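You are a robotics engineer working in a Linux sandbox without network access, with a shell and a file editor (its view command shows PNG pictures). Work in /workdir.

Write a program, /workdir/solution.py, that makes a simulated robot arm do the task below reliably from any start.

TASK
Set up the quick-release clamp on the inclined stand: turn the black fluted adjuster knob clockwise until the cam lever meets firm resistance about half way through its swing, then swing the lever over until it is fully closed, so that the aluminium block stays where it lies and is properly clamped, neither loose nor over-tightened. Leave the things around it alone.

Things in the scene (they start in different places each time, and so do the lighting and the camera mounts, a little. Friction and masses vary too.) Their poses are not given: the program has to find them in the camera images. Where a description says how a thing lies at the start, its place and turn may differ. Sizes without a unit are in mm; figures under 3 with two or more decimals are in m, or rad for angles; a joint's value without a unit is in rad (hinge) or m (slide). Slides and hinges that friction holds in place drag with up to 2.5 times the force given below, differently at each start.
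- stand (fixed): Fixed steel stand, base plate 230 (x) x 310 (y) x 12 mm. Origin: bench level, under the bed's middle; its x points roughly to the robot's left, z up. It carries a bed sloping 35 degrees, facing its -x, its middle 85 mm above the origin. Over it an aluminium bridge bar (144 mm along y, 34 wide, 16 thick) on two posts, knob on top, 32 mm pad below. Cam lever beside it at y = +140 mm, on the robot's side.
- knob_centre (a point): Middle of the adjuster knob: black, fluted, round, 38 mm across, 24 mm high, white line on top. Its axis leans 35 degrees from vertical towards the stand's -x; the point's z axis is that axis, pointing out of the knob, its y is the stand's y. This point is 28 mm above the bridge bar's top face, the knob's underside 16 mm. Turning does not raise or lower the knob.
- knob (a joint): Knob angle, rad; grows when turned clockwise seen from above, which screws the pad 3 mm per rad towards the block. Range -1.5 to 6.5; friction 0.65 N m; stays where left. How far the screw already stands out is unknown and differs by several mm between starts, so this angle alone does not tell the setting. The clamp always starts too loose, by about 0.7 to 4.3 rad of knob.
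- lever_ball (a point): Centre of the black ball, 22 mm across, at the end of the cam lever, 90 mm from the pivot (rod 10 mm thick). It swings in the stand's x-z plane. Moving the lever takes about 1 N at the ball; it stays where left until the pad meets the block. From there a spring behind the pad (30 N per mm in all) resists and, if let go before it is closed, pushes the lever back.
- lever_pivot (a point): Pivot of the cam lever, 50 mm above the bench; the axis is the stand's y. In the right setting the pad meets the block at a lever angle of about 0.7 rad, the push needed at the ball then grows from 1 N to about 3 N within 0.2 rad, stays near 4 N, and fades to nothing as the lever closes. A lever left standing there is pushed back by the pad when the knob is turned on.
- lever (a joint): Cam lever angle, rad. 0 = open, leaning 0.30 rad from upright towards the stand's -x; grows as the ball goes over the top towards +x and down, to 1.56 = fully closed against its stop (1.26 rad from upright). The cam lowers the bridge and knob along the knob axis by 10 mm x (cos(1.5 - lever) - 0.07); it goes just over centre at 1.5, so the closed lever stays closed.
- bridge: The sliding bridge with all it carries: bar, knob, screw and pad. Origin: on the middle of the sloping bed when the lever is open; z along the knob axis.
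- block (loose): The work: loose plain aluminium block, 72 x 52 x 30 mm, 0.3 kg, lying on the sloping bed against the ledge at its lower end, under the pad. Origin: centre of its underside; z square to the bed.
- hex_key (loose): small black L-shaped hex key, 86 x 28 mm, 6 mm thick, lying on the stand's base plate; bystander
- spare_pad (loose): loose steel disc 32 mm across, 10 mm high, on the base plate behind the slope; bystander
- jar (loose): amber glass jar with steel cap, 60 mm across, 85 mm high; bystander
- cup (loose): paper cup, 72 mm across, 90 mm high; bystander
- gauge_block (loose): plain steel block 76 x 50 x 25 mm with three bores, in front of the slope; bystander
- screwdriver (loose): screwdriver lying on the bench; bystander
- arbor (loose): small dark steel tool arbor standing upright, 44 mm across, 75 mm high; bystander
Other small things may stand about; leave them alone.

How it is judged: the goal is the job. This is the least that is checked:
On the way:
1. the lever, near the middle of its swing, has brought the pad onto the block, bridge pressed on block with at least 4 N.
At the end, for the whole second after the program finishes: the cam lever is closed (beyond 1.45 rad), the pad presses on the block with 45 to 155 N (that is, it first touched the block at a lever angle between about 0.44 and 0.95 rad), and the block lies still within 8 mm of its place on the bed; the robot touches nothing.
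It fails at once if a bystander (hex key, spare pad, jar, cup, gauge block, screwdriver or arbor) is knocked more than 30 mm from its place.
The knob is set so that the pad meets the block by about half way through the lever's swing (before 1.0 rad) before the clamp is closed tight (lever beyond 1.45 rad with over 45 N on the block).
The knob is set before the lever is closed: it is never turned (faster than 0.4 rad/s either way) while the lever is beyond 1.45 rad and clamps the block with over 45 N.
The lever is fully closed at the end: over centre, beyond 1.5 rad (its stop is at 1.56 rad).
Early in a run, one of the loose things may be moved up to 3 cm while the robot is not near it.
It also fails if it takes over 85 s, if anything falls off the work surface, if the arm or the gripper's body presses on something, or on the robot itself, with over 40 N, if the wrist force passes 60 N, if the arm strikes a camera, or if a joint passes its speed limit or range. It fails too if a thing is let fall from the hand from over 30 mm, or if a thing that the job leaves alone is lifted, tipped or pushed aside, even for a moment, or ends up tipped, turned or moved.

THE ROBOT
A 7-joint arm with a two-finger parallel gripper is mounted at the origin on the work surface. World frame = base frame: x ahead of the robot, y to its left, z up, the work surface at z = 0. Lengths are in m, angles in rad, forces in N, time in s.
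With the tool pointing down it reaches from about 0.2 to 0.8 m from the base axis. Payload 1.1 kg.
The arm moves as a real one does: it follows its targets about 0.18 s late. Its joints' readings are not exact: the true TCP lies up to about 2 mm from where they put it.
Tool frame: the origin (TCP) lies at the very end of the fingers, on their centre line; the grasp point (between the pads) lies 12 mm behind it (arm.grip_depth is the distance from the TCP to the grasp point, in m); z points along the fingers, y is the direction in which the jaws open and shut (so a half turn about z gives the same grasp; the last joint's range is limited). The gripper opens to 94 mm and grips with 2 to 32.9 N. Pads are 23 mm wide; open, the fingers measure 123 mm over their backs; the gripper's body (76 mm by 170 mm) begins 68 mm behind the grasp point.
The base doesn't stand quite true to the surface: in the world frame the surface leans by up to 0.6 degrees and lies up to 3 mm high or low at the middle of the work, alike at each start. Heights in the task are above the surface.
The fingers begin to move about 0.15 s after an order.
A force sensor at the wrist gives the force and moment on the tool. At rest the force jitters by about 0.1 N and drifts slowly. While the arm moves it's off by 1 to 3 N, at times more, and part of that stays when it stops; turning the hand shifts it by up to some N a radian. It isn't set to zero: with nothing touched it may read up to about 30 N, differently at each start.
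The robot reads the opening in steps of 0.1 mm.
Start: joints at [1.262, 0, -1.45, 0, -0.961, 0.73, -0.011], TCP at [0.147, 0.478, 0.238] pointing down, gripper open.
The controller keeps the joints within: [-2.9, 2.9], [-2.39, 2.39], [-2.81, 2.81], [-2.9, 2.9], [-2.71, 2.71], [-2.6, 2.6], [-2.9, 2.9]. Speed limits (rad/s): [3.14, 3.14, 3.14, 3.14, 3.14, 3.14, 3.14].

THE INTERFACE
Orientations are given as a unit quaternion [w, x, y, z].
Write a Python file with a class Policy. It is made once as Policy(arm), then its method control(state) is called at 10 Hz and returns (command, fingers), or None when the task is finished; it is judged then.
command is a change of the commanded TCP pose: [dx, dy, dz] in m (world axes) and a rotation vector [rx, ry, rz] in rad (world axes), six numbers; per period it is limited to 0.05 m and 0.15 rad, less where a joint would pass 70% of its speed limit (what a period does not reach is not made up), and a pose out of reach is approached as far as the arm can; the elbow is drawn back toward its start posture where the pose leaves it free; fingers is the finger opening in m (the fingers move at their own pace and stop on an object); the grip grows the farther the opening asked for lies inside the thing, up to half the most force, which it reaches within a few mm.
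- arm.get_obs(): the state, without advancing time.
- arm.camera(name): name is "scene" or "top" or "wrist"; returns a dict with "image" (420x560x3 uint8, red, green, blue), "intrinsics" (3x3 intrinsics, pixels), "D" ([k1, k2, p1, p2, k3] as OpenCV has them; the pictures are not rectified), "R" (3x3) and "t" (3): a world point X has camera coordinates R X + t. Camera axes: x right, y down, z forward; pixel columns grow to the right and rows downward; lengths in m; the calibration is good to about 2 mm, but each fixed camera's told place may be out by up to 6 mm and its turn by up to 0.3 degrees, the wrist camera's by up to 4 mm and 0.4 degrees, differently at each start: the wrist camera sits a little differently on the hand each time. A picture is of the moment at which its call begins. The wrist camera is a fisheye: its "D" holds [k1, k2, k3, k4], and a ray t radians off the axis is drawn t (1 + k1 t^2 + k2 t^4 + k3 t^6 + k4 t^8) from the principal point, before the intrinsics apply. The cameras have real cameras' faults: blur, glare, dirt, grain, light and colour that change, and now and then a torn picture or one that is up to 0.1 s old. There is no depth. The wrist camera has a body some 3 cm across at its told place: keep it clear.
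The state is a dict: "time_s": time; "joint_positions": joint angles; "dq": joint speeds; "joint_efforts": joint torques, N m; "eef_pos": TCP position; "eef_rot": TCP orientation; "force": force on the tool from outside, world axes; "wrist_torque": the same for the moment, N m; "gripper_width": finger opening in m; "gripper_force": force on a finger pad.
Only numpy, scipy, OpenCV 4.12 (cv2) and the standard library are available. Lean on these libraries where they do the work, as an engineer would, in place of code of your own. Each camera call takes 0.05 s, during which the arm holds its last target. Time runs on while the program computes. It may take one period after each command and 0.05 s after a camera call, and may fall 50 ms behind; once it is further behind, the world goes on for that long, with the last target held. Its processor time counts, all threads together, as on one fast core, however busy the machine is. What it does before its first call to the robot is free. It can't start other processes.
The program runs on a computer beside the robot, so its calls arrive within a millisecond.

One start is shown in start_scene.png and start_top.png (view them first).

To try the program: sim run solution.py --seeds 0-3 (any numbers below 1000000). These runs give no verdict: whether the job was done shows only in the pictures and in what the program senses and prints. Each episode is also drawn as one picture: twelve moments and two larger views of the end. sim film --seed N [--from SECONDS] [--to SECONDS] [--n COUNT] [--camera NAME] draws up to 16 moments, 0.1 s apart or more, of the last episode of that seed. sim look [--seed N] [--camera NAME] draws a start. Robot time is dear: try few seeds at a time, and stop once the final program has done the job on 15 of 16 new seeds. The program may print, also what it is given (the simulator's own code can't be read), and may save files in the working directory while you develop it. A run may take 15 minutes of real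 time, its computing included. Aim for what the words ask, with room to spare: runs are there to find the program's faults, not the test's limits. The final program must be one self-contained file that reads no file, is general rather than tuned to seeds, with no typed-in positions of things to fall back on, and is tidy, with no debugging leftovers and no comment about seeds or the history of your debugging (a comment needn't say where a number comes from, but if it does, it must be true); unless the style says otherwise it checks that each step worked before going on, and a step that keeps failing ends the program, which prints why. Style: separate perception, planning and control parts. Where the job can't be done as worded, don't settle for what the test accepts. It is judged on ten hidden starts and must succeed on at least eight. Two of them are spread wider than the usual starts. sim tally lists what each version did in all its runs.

View /workdir/start_scene.png

View /workdir/start_top.png

```bash
cd /workdir; ls -la; sim --help; sim run --help; sim look --help; sim film --help; nproc; python3 -V; python3 -c "import matplotlib; print('mpl')"
```

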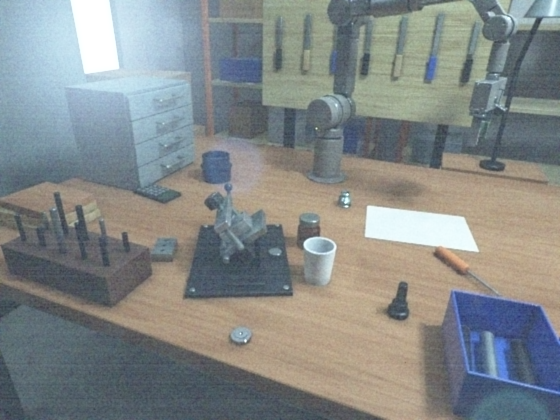

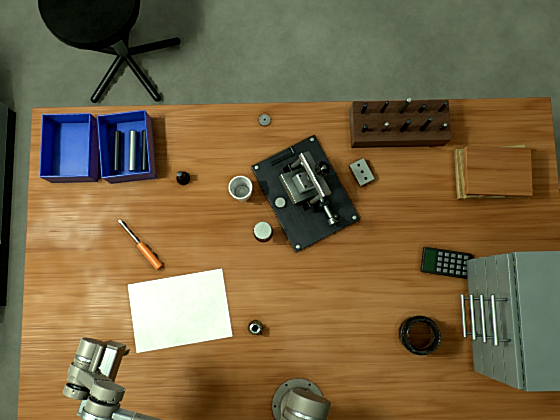

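```text
total 668
drwxr-xr-x  3 agent agent   4096 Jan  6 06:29 .
drwxr-xr-x 23 root  root    4096 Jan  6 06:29 ..
drwxr-xr-x  2 agent agent   4096 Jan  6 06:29 pics
-rw-r--r--  1 agent agent 338857 Jan  1  1970 start_scene.png
-rw-r--r--  1 agent agent 331445 Jan  1  1970 start_top.png
usage: sim [-h] {run,look,film,tally} ...

positional arguments:
  {run,look,film,tally}

options:
  -h, --help            show this help message and exit
usage: sim run [-h] [--seeds SEEDS] [--film] program

positional arguments:
  program

options:
  -h, --help     show this help message and exit
  --seeds SEEDS
  --film
usage: sim look [-h] [--seed SEED] [--camera CAMERA]

options:
  -h, --help       show this help message and exit
  --seed SEED
  --camera CAMERA
usage: sim film [-h] [--seed SEED] [--from START] [--to STOP] [--n N]
                [--camera CAMERA]

options:
  -h, --help       show this help message and exit
  --seed SEED
  --from START
  --to STOP
  --n N
  --camera CAMERA
4
Python 3.13.15
Traceback (most recent call last):
  File "<string>", line 1, in <module>
    import matplotlib; print('mpl')
    ^^^^^^^^^^^^^^^^^
ModuleNotFoundError: No module named 'matplotlib'
```

```bash
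cd /workdir; mkdir -p data dev; cat > dev/p0.py <<'E'
import numpy as np, pickle, cv2, time, os
class Policy:
    def __init__(s, arm):
        s.arm=arm
    def control(s, st):
        print(st, [a for a in dir(s.arm) if not a.startswith('_')], s.arm.grip_depth)
        d={n:[s.arm.camera(n) for _ in range(2)] for n in ('scene','top','wrist')}
        for n in d: print(n,{k:np.round(v,4).tolist() for k,v in d[n][0].items() if k!='image'})
        d['st']=st
        i=len(os.listdir('/workdir/data'))
        pickle.dump(d,open(f'/workdir/data/s{time.time():.3f}_{np.abs(st["force"][0]):.3f}.pkl','wb'))
        return None
E
sim run dev/p0.py --seeds 0-7; ls data pics
```

```text
seed 0: ran (1.6 s)
  peaks (forces smoothed over 0.04 s; joint_speed as a share of its limit): {'wrist_N': 0.02, 'joint_speed': 0.0}
  printed:
    {'time_s': 0.0, 'joint_positions': array([ 1.26147524e+00,  9.61805637e-04, -1.45147225e+00,  9.67629834e-05,
           -9.61322334e-01,  7.29542890e-01, -1.04523156e-02]), 'dq': array([-0.00150837, -0.00070738, -0.00113785, -0.00055927,  0.00131325,
            0.00385558,  0.00027359]), 'joint_efforts': array([-1.36961234e-02, -2.02234739e+01,  2.05715134e+01, -4.21745540e-01,
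            1.37291631e+00, -1.61706100e-02,  9.10657448e-03]), 'eef_pos': array([0.14702362, 0.47745922, 0.23770825]), 'eef_rot': array([-7.19876435e-04, -5.93957560e-01,  8.04495921e-01, -4.60681972e-04]), 'force': array([  7.4931424 ,  14.55139675, -24.38313038]), 'wrist_torque': array([ 0.62339657, -0.06705513,  0.14887976]), 'gripper_force': 0.0, 'gripper_width': 0.09401000000000001} ['Unreachable', 'camera', 'get_obs', 'grip_depth'] 0.0115
    scene {'intrinsics': [[384.58, 0.0, 279.5], [0.0, 384.58, 209.5], [0.0, 0.0, 1.0]], 'D': [-0.05, 0.06, 0.0, 0.0, 0.0], 'R': [[-0.3634, 0.9316, 0.0026], [0.414, 0.164, -0.8954], [-0.8346, -0.3243, -0.4453]], 't': [0.1575, -0.1385, 1.4921]}
    top {'intrinsics': [[536.5733, 0.0, 274.6117], [0.0, 536.445, 212.055], [0.0, 0.0, 1.0]], 'D': [0.0, 0.0, 0.0, 0.0, 0.0], 'R': [[-0.0073, -0.9999, 0.0071], [-0.9906, 0.0063, -0.1367], [0.1367, -0.0081, -0.9906]], 't': [0.0388, 0.5864, 1.612]}
    wrist {'intrinsics': [[133.4375, 0.0, 280.375], [0.0, 133.175, 207.4438], [0.0, 0.0, 1.0]], 'D': [0.1013, -0.0175, 0.0, 0.0], 'R': [[0.9558, -0.2941, 0.0006], [-0.2817, -0.9151, 0.2884], [-0.0842, -0.2758, -0.9575]], 't': [0.015, 0.4405, 0.5401]}
seed 1: ran (1.6 s)
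  peaks (forces smoothed over 0.04 s; joint_speed as a share of its limit): {'wrist_N': 0.02, 'joint_speed': 0.0}
  printed:
    {'time_s': 0.0, 'joint_positions': array([ 1.26150578e+00,  9.89794204e-04, -1.45151484e+00,  6.63635992e-05,
           -9.61313707e-01,  7.29623671e-01, -1.05126805e-02]), 'dq': array([-1.25945449e-03, -7.52148538e-05,  2.10979231e-03,  9.13326943e-04,
            1.52692138e-03,  2.56349453e-03,  7.61268425e-04]), 'joint_efforts': array([-1.23598405e-02, -2.02135307e+01,  2.05762935e+01, -4.09909256e-01,
            1.38177359e+00, -1.23517192e-02,  8.95089049e-03]), 'eef_pos': array([0.14700967, 0.47742609, 0.23767391]), 'eef_rot': array([-7.68901737e-04, -5.93992634e-01,  8.04469947e-01, -5.14690707e-04]), 'force': array([  2.20826832, -13.76562475,  -6.28464249]), 'wrist_torque': array([ 0.02117176, -0.08189555,  0.16384749]), 'gripper_force': 0.0, 'gripper_width': 0.09401000000000001} ['Unreachable', 'camera', 'get_obs', 'grip_depth'] 0.0115
    scene {'intrinsics': [[384.58, 0.0, 279.5], [0.0, 384.58, 209.5], [0.0, 0.0, 1.0]], 'D': [-0.05, 0.06, 0.0, 0.0, 0.0], 'R': [[-0.3311, 0.9436, 0.0027], [0.3977, 0.1422, -0.9064], [-0.8557, -0.2991, -0.4223]], 't': [0.1307, -0.1351, 1.479]}
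    top {'intrinsics': [[536.5733, 0.0, 274.6117], [0.0, 536.445, 212.055], [0.0, 0.0, 1.0]], 'D': [0.0, 0.0, 0.0, 0.0, 0.0], 'R': [[-0.02, -0.9998, 0.0015], [-0.9895, 0.0196, -0.143], [0.1429, -0.0043, -0.9897]], 't': [0.0632, 0.5813, 1.6314]}
    wrist {'intrinsics': [[133.4375, 0.0, 280.375], [0.0, 133.175, 207.4438], [0.0, 0.0, 1.0]], 'D': [0.1013, -0.0175, 0.0, 0.0], 'R': [[0.9558, -0.2941, 0.0006], [-0.2817, -0.9151, 0.2884], [-0.0842, -0.2758, -0.9575]], 't': [0.015, 0.4405, 0.5401]}
seed 2: ran (1.6 s)
  peaks (forces smoothed over 0.04 s; joint_speed as a share of its limit): {'wrist_N': 0.02, 'joint_speed': 0.0}
  printed:
    {'time_s': 0.0, 'joint_positions': array([ 1.26154688e+00,  9.90839539e-04, -1.45149520e+00,  9.39150305e-05,
           -9.61346934e-01,  7.29648172e-01, -1.04923273e-02]), 'dq': array([ 0.00125498,  0.00060395,  0.00129202, -0.00180025,  0.00131679,
            0.00169494,  0.00023508]), 'joint_efforts': array([-1.38755028e-02, -2.02226575e+01,  2.05614326e+01, -4.21853997e-01,
            1.37564035e+00, -1.54957782e-02, -1.64858360e-03]), 'eef_pos': array([0.14697551, 0.47742253, 0.23768036]), 'eef_rot': array([-7.92755614e-04, -5.94002290e-01,  8.04462793e-01, -5.15082646e-04]), 'force': array([ -0.55890562,  -5.33324209, -20.89656199]), 'wrist_torque': array([-0.08231564, -0.29083316,  0.07459717]), 'gripper_force': 0.0, 'gripper_width': 0.09401000000000001} ['Unreachable', 'camera', 'get_obs', 'grip_depth'] 0.0115
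    scene {'intrinsics': [[384.58, 0.0, 279.5], [0.0, 384.58, 209.5], [0.0, 0.0, 1.0]], 'D': [-0.05, 0.06, 0.0, 0.0, 0.0], 'R': [[-0.3689, 0.9291, -0.0271], [0.4129, 0.1376, -0.9003], [-0.8328, -0.3433, -0.4343]], 't': [0.1829, -0.1464, 1.5025]}
    top {'intrinsics': [[536.5733, 0.0, 274.6117], [0.0, 536.445, 212.055], [0.0, 0.0, 1.0]], 'D': [0.0, 0.0, 0.0, 0.0, 0.0], 'R': [[0.0145, -0.9995, 0.0264], [-0.9899, -0.0181, -0.1404], [0.1408, -0.0241, -0.9897]], 't': [0.0257, 0.5917, 1.6373]}
    wrist {'intrinsics': [[133.4375, 0.0, 280.375], [0.0, 133.175, 207.4438], [0.0, 0.0, 1.0]], 'D': [0.1013, -0.0175, 0.0, 0.0], 'R': [[0.9558, -0.2941, 0.0006], [-0.2817, -0.9151, 0.2884], [-0.0842, -0.2758, -0.9575]], 't': [0.015, 0.4405, 0.5401]}
seed 3: ran (1.6 s)
  peaks (forces smoothed over 0.04 s; joint_speed as a share of its limit): {'wrist_N': 0.02, 'joint_speed': 0.0}
  printed:
    {'time_s': 0.0, 'joint_positions': array([ 1.26151726e+00,  9.85344408e-04, -1.45152570e+00,  9.04443571e-05,
           -9.61272603e-01,  7.29607579e-01, -1.04826971e-02]), 'dq': array([ 3.66437515e-04,  9.39910134e-04, -6.40195422e-05, -1.40391864e-03,
            4.92089312e-04,  2.35676020e-04,  1.30980420e-05]), 'joint_efforts': array([-3.78054878e-03, -2.02184114e+01,  2.05666238e+01, -4.30934665e-01,
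            1.37538185e+00, -9.72448725e-03,  1.10260818e-02]), 'eef_pos': array([0.14700033, 0.47744708, 0.23767391]), 'eef_rot': array([-7.55306534e-04, -5.93986358e-01,  8.04474609e-01, -4.90147586e-04]), 'force': array([ 6.83591646, -0.08442421,  0.52717634]), 'wrist_torque': array([-0.0081038 , -0.08964061,  0.04220824]), 'gripper_force': 0.0, 'gripper_width': 0.09401000000000001} ['Unreachable', 'camera', 'get_obs', 'grip_depth'] 0.0115
    scene {'intrinsics': [[384.58, 0.0, 279.5], [0.0, 384.58, 209.5], [0.0, 0.0, 1.0]], 'D': [-0.05, 0.06, 0.0, 0.0, 0.0], 'R': [[-0.3577, 0.9337, -0.0129], [0.4136, 0.1461, -0.8986], [-0.8372, -0.3268, -0.4385]], 't': [0.1725, -0.1476, 1.4997]}
    top {'intrinsics': [[536.5733, 0.0, 274.6117], [0.0, 536.445, 212.055], [0.0, 0.0, 1.0]], 'D': [0.0, 0.0, 0.0, 0.0, 0.0], 'R': [[0.0233, -0.9997, 0.0025], [-0.9928, -0.0234, -0.1179], [0.1179, 0.0003, -0.993]], 't': [0.0462, 0.5673, 1.6486]}
    wrist {'intrinsics': [[133.4375, 0.0, 280.375], [0.0, 133.175, 207.4438], [0.0, 0.0, 1.0]], 'D': [0.1013, -0.0175, 0.0, 0.0], 'R': [[0.9558, -0.2941, 0.0006], [-0.2817, -0.9151, 0.2884], [-0.0842, -0.2758, -0.9575]], 't': [0.015, 0.4405, 0.5401]}
seed 4: ran (1.6 s)
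  peaks (forces smoothed over 0.04 s; joint_speed as a share of its limit): {'wrist_N': 0.02, 'joint_speed': 0.0}
  printed:
    {'time_s': 0.0, 'joint_positions': array([ 1.26151297e+00,  9.91079966e-04, -1.45150382e+00,  1.14932582e-04,
           -9.61307336e-01,  7.29605497e-01, -1.05489709e-02]), 'dq': array([-2.98306043e-04, -7.58312946e-04, -5.09573002e-04, -1.57812614e-04,
            1.14494669e-03,  9.30419842e-04,  8.68452288e-06]), 'joint_efforts': array([-1.03072078e-02, -2.02307045e+01,  2.05629903e+01, -4.20030528e-01,
            1.37085856e+00, -2.40573925e-03, -4.05732596e-03]), 'eef_pos': array([0.14699144, 0.47744412, 0.23767901]), 'eef_rot': array([-7.69132827e-04, -5.94012458e-01,  8.04455327e-01, -4.85097902e-04]), 'force': array([-16.94848474,  -1.36574173,  -5.15643454]), 'wrist_torque': array([-0.08554806,  0.48657834,  0.20603868]), 'gripper_force': 0.0, 'gripper_width': 0.09401000000000001} ['Unreachable', 'camera', 'get_obs', 'grip_depth'] 0.0115
    scene {'intrinsics': [[384.58, 0.0, 279.5], [0.0, 384.58, 209.5], [0.0, 0.0, 1.0]], 'D': [-0.05, 0.06, 0.0, 0.0, 0.0], 'R': [[-0.347, 0.9378, -0.0135], [0.3953, 0.1332, -0.9088], [-0.8505, -0.3207, -0.4169]], 't': [0.1324, -0.1153, 1.5102]}
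    top {'intrinsics': [[536.5733, 0.0, 274.6117], [0.0, 536.445, 212.055], [0.0, 0.0, 1.0]], 'D': [0.0, 0.0, 0.0, 0.0, 0.0], 'R': [[0.0119, -0.9999, -0.0033], [-0.9894, -0.0113, -0.1445], [0.1445, 0.005, -0.9895]], 't': [0.0473, 0.5871, 1.6333]}
    wrist {'intrinsics': [[133.4375, 0.0, 280.375], [0.0, 133.175, 207.4438], [0.0, 0.0, 1.0]], 'D': [0.1013, -0.0175, 0.0, 0.0], 'R': [[0.9558, -0.2941, 0.0006], [-0.2817, -0.9151, 0.2884], [-0.0842, -0.2758, -0.9575]], 't': [0.015, 0.4405, 0.5401]}
seed 5: ran (1.6 s)
  peaks (forces smoothed over 0.04 s; joint_speed as a share of its limit): {'wrist_N': 0.02, 'joint_speed': 0.0}
  printed:
    {'time_s': 0.0, 'joint_positions': array([ 1.26151956e+00,  9.58696951e-04, -1.45151176e+00,  4.38711637e-05,
           -9.61301534e-01,  7.29567123e-01, -1.05582209e-02]), 'dq': array([-0.00064106, -0.00151131,  0.00078954, -0.00058581,  0.00124241,
           -0.0008755 , -0.00097825]), 'joint_efforts': array([-6.15991812e-03, -2.02331196e+01,  2.05721034e+01, -4.35511468e-01,
            1.36906428e+00, -1.79651593e-02,  1.31642498e-02]), 'eef_pos': array([0.14701862, 0.47744741, 0.23769207]), 'eef_rot': array([-7.20664812e-04, -5.94015448e-01,  8.04453158e-01, -4.93609161e-04]), 'force': array([  3.39205683, -17.13799142,  -3.32850368]), 'wrist_torque': array([-1.09723845, -0.07785397, -0.69654287]), 'gripper_force': 0.0, 'gripper_width': 0.09401000000000001} ['Unreachable', 'camera', 'get_obs', 'grip_depth'] 0.0115
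    scene {'intrinsics': [[384.58, 0.0, 279.5], [0.0, 384.58, 209.5], [0.0, 0.0, 1.0]], 'D': [-0.05, 0.06, 0.0, 0.0, 0.0], 'R': [[-0.3713, 0.9284, 0.0151], [0.3921, 0.1715, -0.9038], [-0.8417, -0.3297, -0.4277]], 't': [0.1766, -0.1198, 1.4894]}
    top {'intrinsics': [[536.5733, 0.0, 274.6117], [0.0, 536.445, 212.055], [0.0, 0.0, 1.0]], 'D': [0.0, 0.0, 0.0, 0.0, 0.0], 'R': [[-0.0161, -0.9997, 0.018], [-0.9909, 0.0136, -0.1338], [0.1335, -0.02, -0.9908]], 't': [0.0459, 0.5751, 1.6274]}
    wrist {'intrinsics': [[133.4375, 0.0, 280.375], [0.0, 133.175, 207.4438], [0.0, 0.0, 1.0]], 'D': [0.1013, -0.0175, 0.0, 0.0], 'R': [[0.9558, -0.2941, 0.0006], [-0.2817, -0.9151, 0.2884], [-0.0842, -0.2758, -0.9575]], 't': [0.015, 0.4405, 0.5401]}
seed 6: ran (1.6 s)
  peaks (forces smoothed over 0.04 s; joint_speed as a share of its limit): {'wrist_N': 0.02, 'joint_speed': 0.0}
  printed:
    {'time_s': 0.0, 'joint_positions': array([ 1.26147249e+00,  9.53680783e-04, -1.45151287e+00,  7.73423602e-05,
           -9.61357083e-01,  7.29642901e-01, -1.05053801e-02]), 'dq': array([ 3.06073470e-04, -8.91570847e-04, -2.71298303e-04, -3.19028775e-05,
            8.38548659e-04,  8.26421029e-04,  1.69888328e-04]), 'joint_efforts': array([-1.87487960e-03, -2.02140460e+01,  2.05719378e+01, -4.19961821e-01,
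            1.36467063e+00, -1.03990192e-02,  2.00873231e-03]), 'eef_pos': array([0.1470149 , 0.47740212, 0.23768937]), 'eef_rot': array([-7.82037994e-04, -5.93976829e-01,  8.04481602e-01, -5.17440175e-04]), 'force': array([-7.65756894, 19.31680157,  2.16267735]), 'wrist_torque': array([ 0.63627883,  0.27016188, -0.15914929]), 'gripper_force': 0.0, 'gripper_width': 0.09401000000000001} ['Unreachable', 'camera', 'get_obs', 'grip_depth'] 0.0115
    scene {'intrinsics': [[384.58, 0.0, 279.5], [0.0, 384.58, 209.5], [0.0, 0.0, 1.0]], 'D': [-0.05, 0.06, 0.0, 0.0, 0.0], 'R': [[-0.3469, 0.9379, -0.0036], [0.4142, 0.1497, -0.8978], [-0.8415, -0.313, -0.4404]], 't': [0.1422, -0.1387, 1.4911]}
    top {'intrinsics': [[536.5733, 0.0, 274.6117], [0.0, 536.445, 212.055], [0.0, 0.0, 1.0]], 'D': [0.0, 0.0, 0.0, 0.0, 0.0], 'R': [[0.0127, -0.9999, 0.0101], [-0.992, -0.0138, -0.1253], [0.1254, -0.0084, -0.9921]], 't': [0.0228, 0.5899, 1.6305]}
    wrist {'intrinsics': [[133.4375, 0.0, 280.375], [0.0, 133.175, 207.4438], [0.0, 0.0, 1.0]], 'D': [0.1013, -0.0175, 0.0, 0.0], 'R': [[0.9558, -0.2941, 0.0006], [-0.2817, -0.9151, 0.2884], [-0.0842, -0.2758, -0.9575]], 't': [0.015, 0.4405, 0.5401]}
seed 7: ran (1.6 s)
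  peaks (forces smoothed over 0.04 s; joint_speed as a share of its limit): {'wrist_N': 0.02, 'joint_speed': 0.0}
  printed:
    {'time_s': 0.0, 'joint_positions': array([ 1.26148368e+00,  9.92121582e-04, -1.45151937e+00,  3.21429940e-05,
           -9.61307090e-01,  7.29577013e-01, -1.05069854e-02]), 'dq': array([ 0.00027091,  0.00014702,  0.00166882, -0.00153483,  0.00111936,
            0.00193735, -0.00062876]), 'joint_efforts': array([ 6.70636540e-03, -2.02295521e+01,  2.05554007e+01, -4.10760423e-01,
            1.37012748e+00, -2.68605785e-02,  9.83737967e-03]), 'eef_pos': array([0.14703768, 0.47743289, 0.23767119]), 'eef_rot': array([-7.40145637e-04, -5.93979832e-01,  8.04479426e-01, -5.14869218e-04]), 'force': array([  4.05034555, -13.57537503,   1.52101217]), 'wrist_torque': array([-0.33791758, -0.09625355, -0.00646004]), 'gripper_force': 0.0, 'gripper_width': 0.09401000000000001} ['Unreachable', 'camera', 'get_obs', 'grip_depth'] 0.0115
    scene {'intrinsics': [[384.58, 0.0, 279.5], [0.0, 384.58, 209.5], [0.0, 0.0, 1.0]], 'D': [-0.05, 0.06, 0.0, 0.0, 0.0], 'R': [[-0.3521, 0.9355, -0.0289], [0.401, 0.1229, -0.9078], [-0.8457, -0.3312, -0.4184]], 't': [0.1708, -0.1301, 1.4682]}
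    top {'intrinsics': [[536.5733, 0.0, 274.6117], [0.0, 536.445, 212.055], [0.0, 0.0, 1.0]], 'D': [0.0, 0.0, 0.0, 0.0, 0.0], 'R': [[0.0296, -0.9996, -0.0016], [-0.9887, -0.0291, -0.1469], [0.1468, 0.0059, -0.9891]], 't': [0.0418, 0.5848, 1.6133]}
    wrist {'intrinsics': [[133.4375, 0.0, 280.375], [0.0, 133.175, 207.4438], [0.0, 0.0, 1.0]], 'D': [0.1013, -0.0175, 0.0, 0.0], 'R': [[0.9558, -0.2941, 0.0006], [-0.2817, -0.9151, 0.2884], [-0.0842, -0.2758, -0.9575]], 't': [0.015, 0.4405, 0.5401]}
8 run
data:
s1799216982.921_2.208.pkl
s1799216983.080_7.493.pkl
s1799216983.105_6.836.pkl
s1799216983.569_0.559.pkl
s1799216990.980_3.392.pkl
s1799216991.282_16.948.pkl
s1799216991.599_4.050.pkl
s1799216991.656_7.658.pkl

pics:
```

```bash
cd /workdir; cat > dev/m0.py <<'E'
import numpy as np, pickle, cv2, glob
T=[];S=[]
for f in sorted(glob.glob('data/s*.pkl')):
    d=pickle.load(open(f,'rb'))
    T.append(cv2.resize(d['top'][0]['image'][90:290,200:400],None,fx=2.4,fy=2.4,interpolation=cv2.INTER_CUBIC))
    S.append(cv2.resize(d['scene'][0]['image'][140:340,160:360],None,fx=2.4,fy=2.4,interpolation=cv2.INTER_CUBIC))
for n,L in(('top',T),('scene',S)):
    cv2.imwrite(f'pics/m_{n}.png',np.vstack([np.hstack(L[:4]),np.hstack(L[4:])])[...,::-1])
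cv2.imwrite('pics/w.png',cv2.resize(d['wrist'][0]['image'][...,::-1],None,fx=2,fy=2))
from scipy.spatial.transform import Rotation as Ro
q=d['st']['eef_rot'];R=Ro.from_quat(q,scalar_first=True).as_matrix();c=d['wrist'][0]
print(R, R.T@(-c['R'].T@c['t']-d['st']['eef_pos']), R.T@c['R'].T)
E
python3 dev/m0.py
```

View /workdir/pics/m_top.png

View /workdir/pics/m_scene.png

View /workdir/pics/w.png

```text
[[-2.94381830e-01 -9.55687671e-01 -6.43575407e-04]
 [-9.55686052e-01  2.94382517e-01 -1.76156710e-03]
 [ 1.87296530e-03  9.64826948e-05 -9.99998241e-01]] [-0.07772601  0.01537905 -0.15254588] [[-3.41893312e-04  9.58057512e-01  2.86575796e-01]
 [-9.99999698e-01 -1.27731411e-04 -7.66007365e-04]
 [-6.97274379e-04 -2.86575972e-01  9.58057267e-01]]
```

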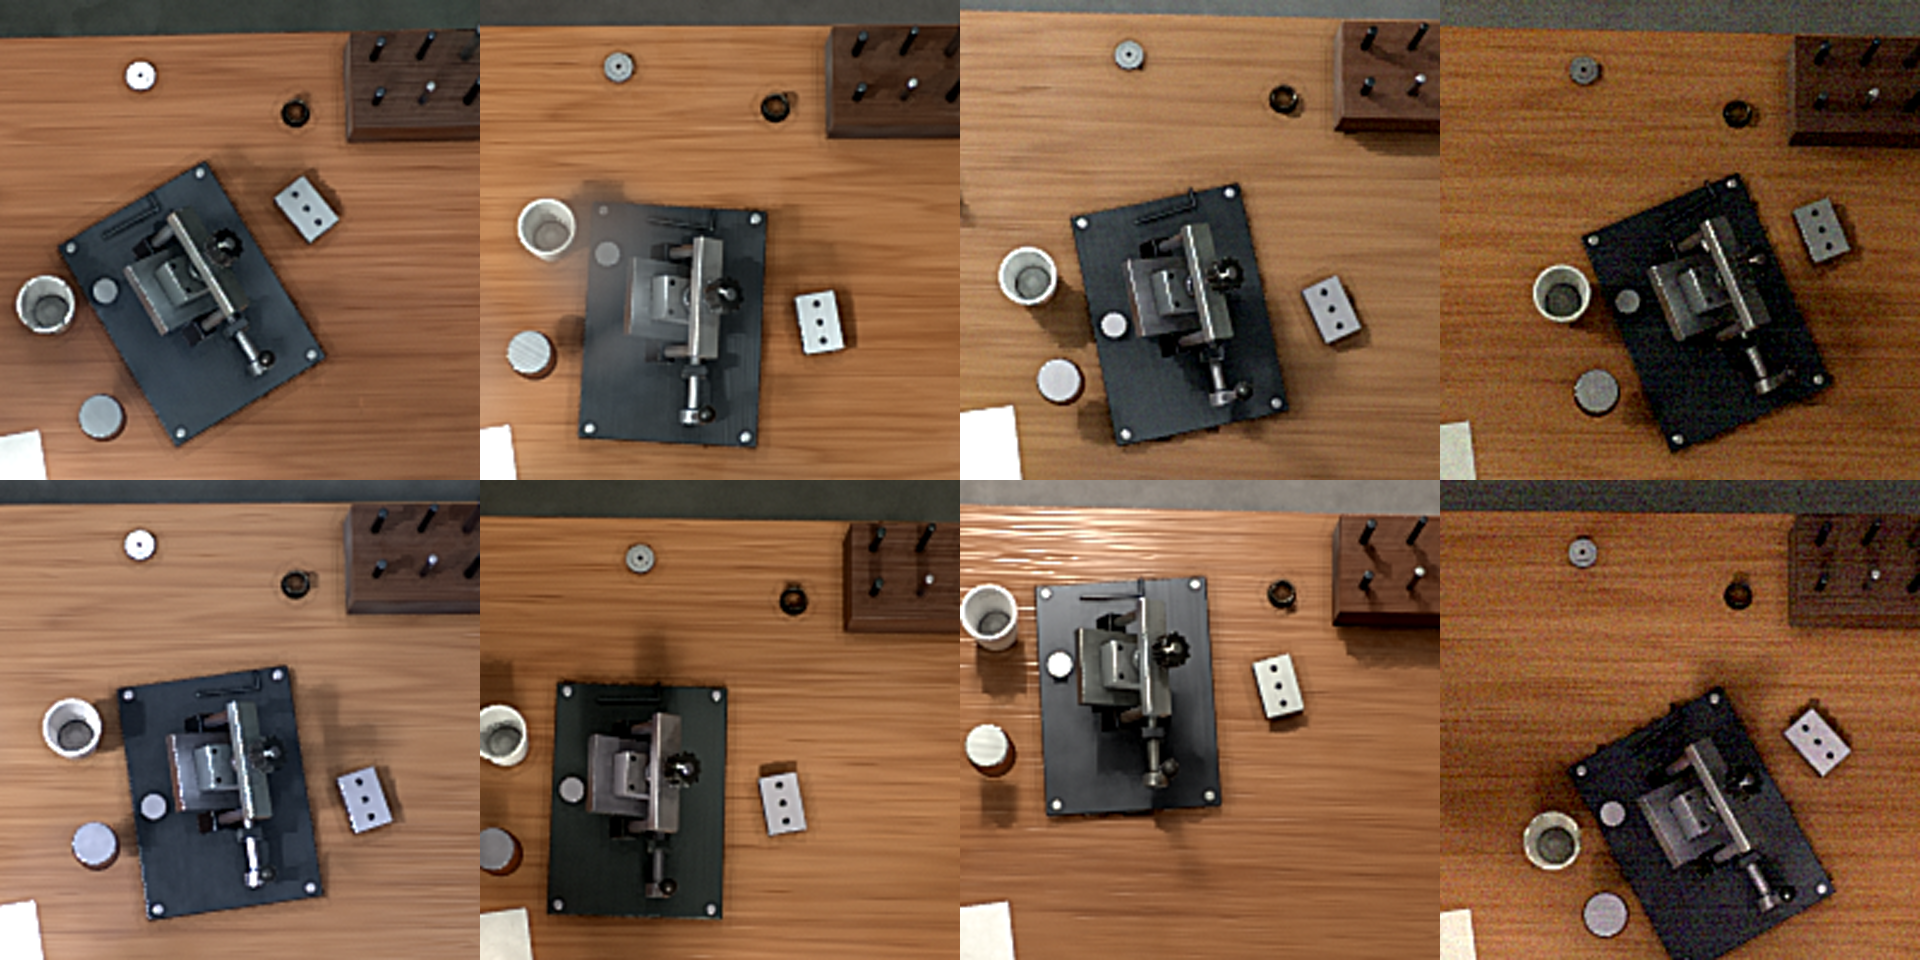

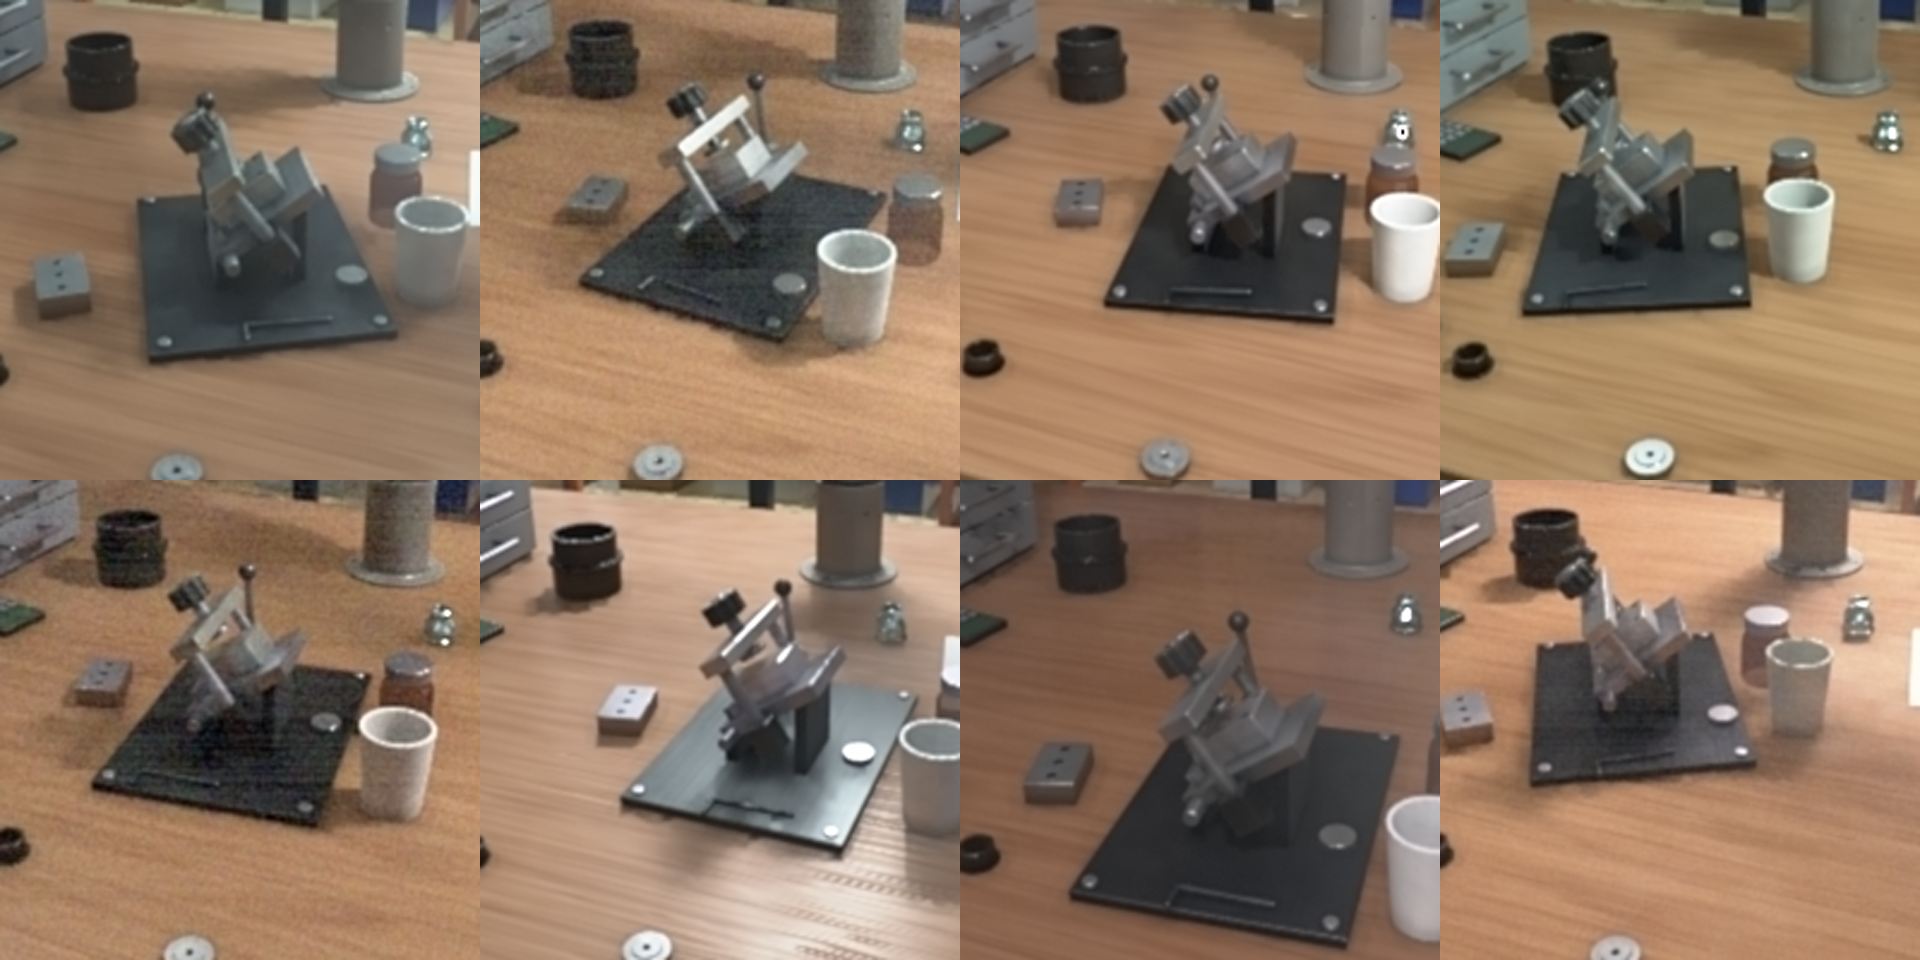

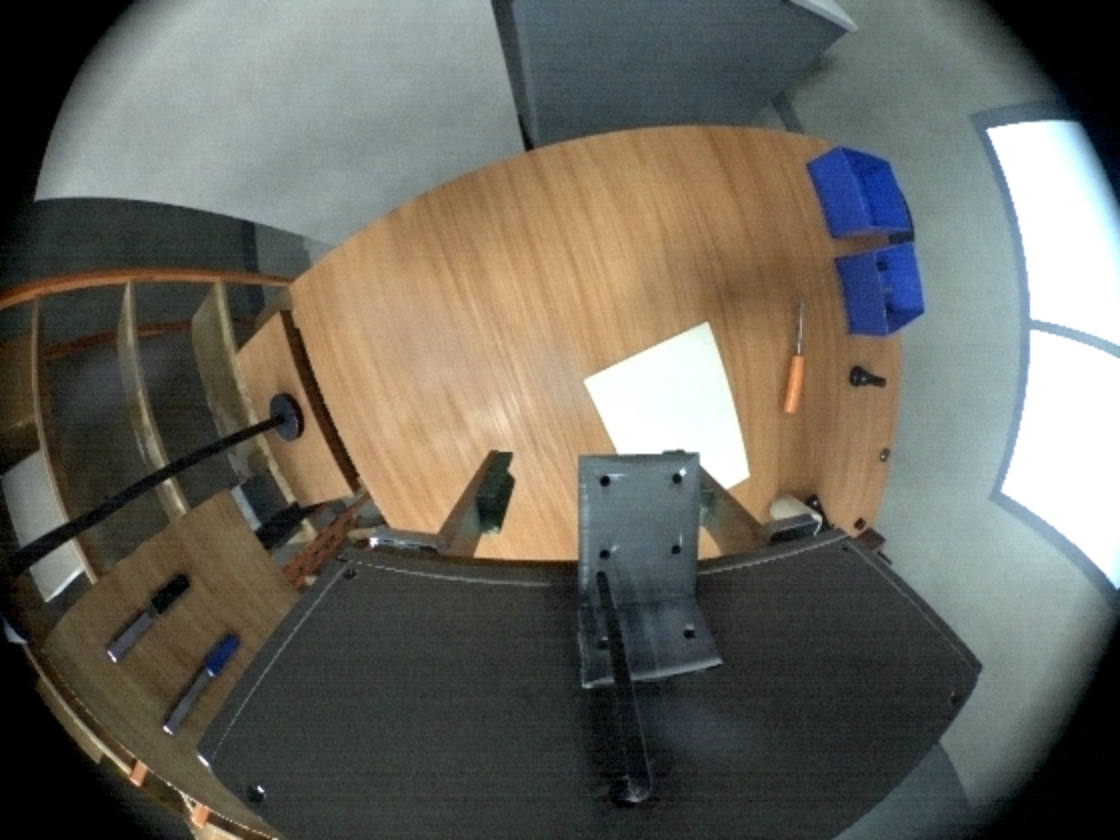

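```bash
cd /workdir; cat > dev/common.py <<'E'
import numpy as np, cv2
from scipy.spatial.transform import Rotation as Rot
def project(cam,X):
    X=np.asarray(X,float); sh=X.shape[:-1]
    P=X.reshape(-1,3)@cam['R'].T+cam['t']; K=cam['intrinsics']; D=cam['D']
    if len(D)==4:
        r=np.hypot(P[:,0],P[:,1])+1e-12; t=np.arctan2(r,P[:,2]); t2=t*t
        s=t*(1+t2*(D[0]+t2*(D[1]+t2*(D[2]+t2*D[3]))))/r
        xy=P[:,:2]*s[:,None]
    else:
        xy=P[:,:2]/P[:,2:]; r2=(xy**2).sum(1,keepdims=True); xy=xy*(1+r2*(D[0]+r2*(D[1]+r2*D[4])))
    return (xy*[K[0,0],K[1,1]]+K[:2,2]).reshape(sh+(2,))
def ortho(cam,o,ex,ey,nx,ny,res):
    u,v=np.meshgrid((np.arange(nx)-(nx-1)/2)*res,(np.arange(ny)-(ny-1)/2)*res)
    m=project(cam,o+u[...,None]*ex+v[...,None]*ey).astype(np.float32)
    return cv2.remap(cam['image'],m,None,cv2.INTER_LINEAR)
def coarse(cam):
    res=0.004;o=np.array([.5,0,.012]);n=221
    im=ortho(cam,o,np.array([1.,0,0]),np.array([0,1.,0]),n,n,res).astype(np.float32)
    im=cv2.GaussianBlur(im,(0,0),1)
    f=np.clip((im[...,0]-im[...,2])/(im.sum(2)+60),0.0,.15)
    best=(-1,)
    k=np.arange(-55,56)*res;u,v=np.meshgrid(k,k)
    for yaw in np.radians(np.arange(10,171,2)):
        x=u*np.cos(yaw)+v*np.sin(yaw);y=-u*np.sin(yaw)+v*np.cos(yaw)
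        d=np.maximum(abs(x)-.115,abs(y)-.155)
        t=np.clip(d/res,-1,1)*(abs(d)<.02)
        t[t>0]/=t[t>0].sum();t[t<0]/=-t[t<0].sum()
        r=cv2.matchTemplate(f,t.astype(np.float32),cv2.TM_CCORR)
        _,m,_,l=cv2.minMaxLoc(r)
        if m>best[0]:best=(m,o[:2]+(np.array(l)+55-(n-1)/2)*res,yaw)
    return best
E
cat > dev/m1.py <<'E'
import sys;sys.path.insert(0,'dev')
from common import *
import glob,pickle,time
L=[]
for f in sorted(glob.glob('data/s*.pkl')):
    d=pickle.load(open(f,'rb'));t=time.time();m,p,y=coarse(d['top'][0]);print(m,p,np.degrees(y),time.time()-t, -d['top'][0]['R'].T@d['top'][0]['t'])
    L.append(ortho(d['top'][0],np.r_[p,.012],np.array([np.cos(y),np.sin(y),0]),np.array([np.sin(y),-np.cos(y),0]),300,380,.001))
cv2.imwrite('pics/a.png',np.vstack([np.hstack(L[:4]),np.hstack(L[4:])])[...,::-1])
E
python3 dev/m1.py
```

View /workdir/pics/a.png

```text
0.14193792641162872 [0.576 0.036] 119.99999999999999 0.636253833770752 [0.34333212 0.05878904 1.69769479]
0.13064193725585938 [0.552 0.02 ] 86.0 0.5534656047821045 [0.36081444 0.04808402 1.67668268]
0.14374521374702454 [0.544 0.008] 104.0 0.577277660369873 [0.36779822 0.05898517 1.70388585]
0.130959153175354 [ 0.576 -0.08 ] 114.00000000000001 0.5260968208312988 [0.35476743 0.07577741 1.70288443]
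0.14008525013923645 [ 0.556 -0.012] 98.0 0.558708906173706 [0.35327529 0.07057558 1.6886709 ]
0.12576118111610413 [0.556 0.084] 90.0 0.556164026260376 [0.34439205 0.04570773 1.70116491]
0.1361830085515976 [0.696 0.08 ] 96.00000000000001 0.5638394355773926 [0.34011043 0.0492615  1.68177434]
0.1313759982585907 [ 0.52  -0.076] 119.99999999999999 0.6513137817382812 [0.38044469 0.04459336 1.69121285]
```

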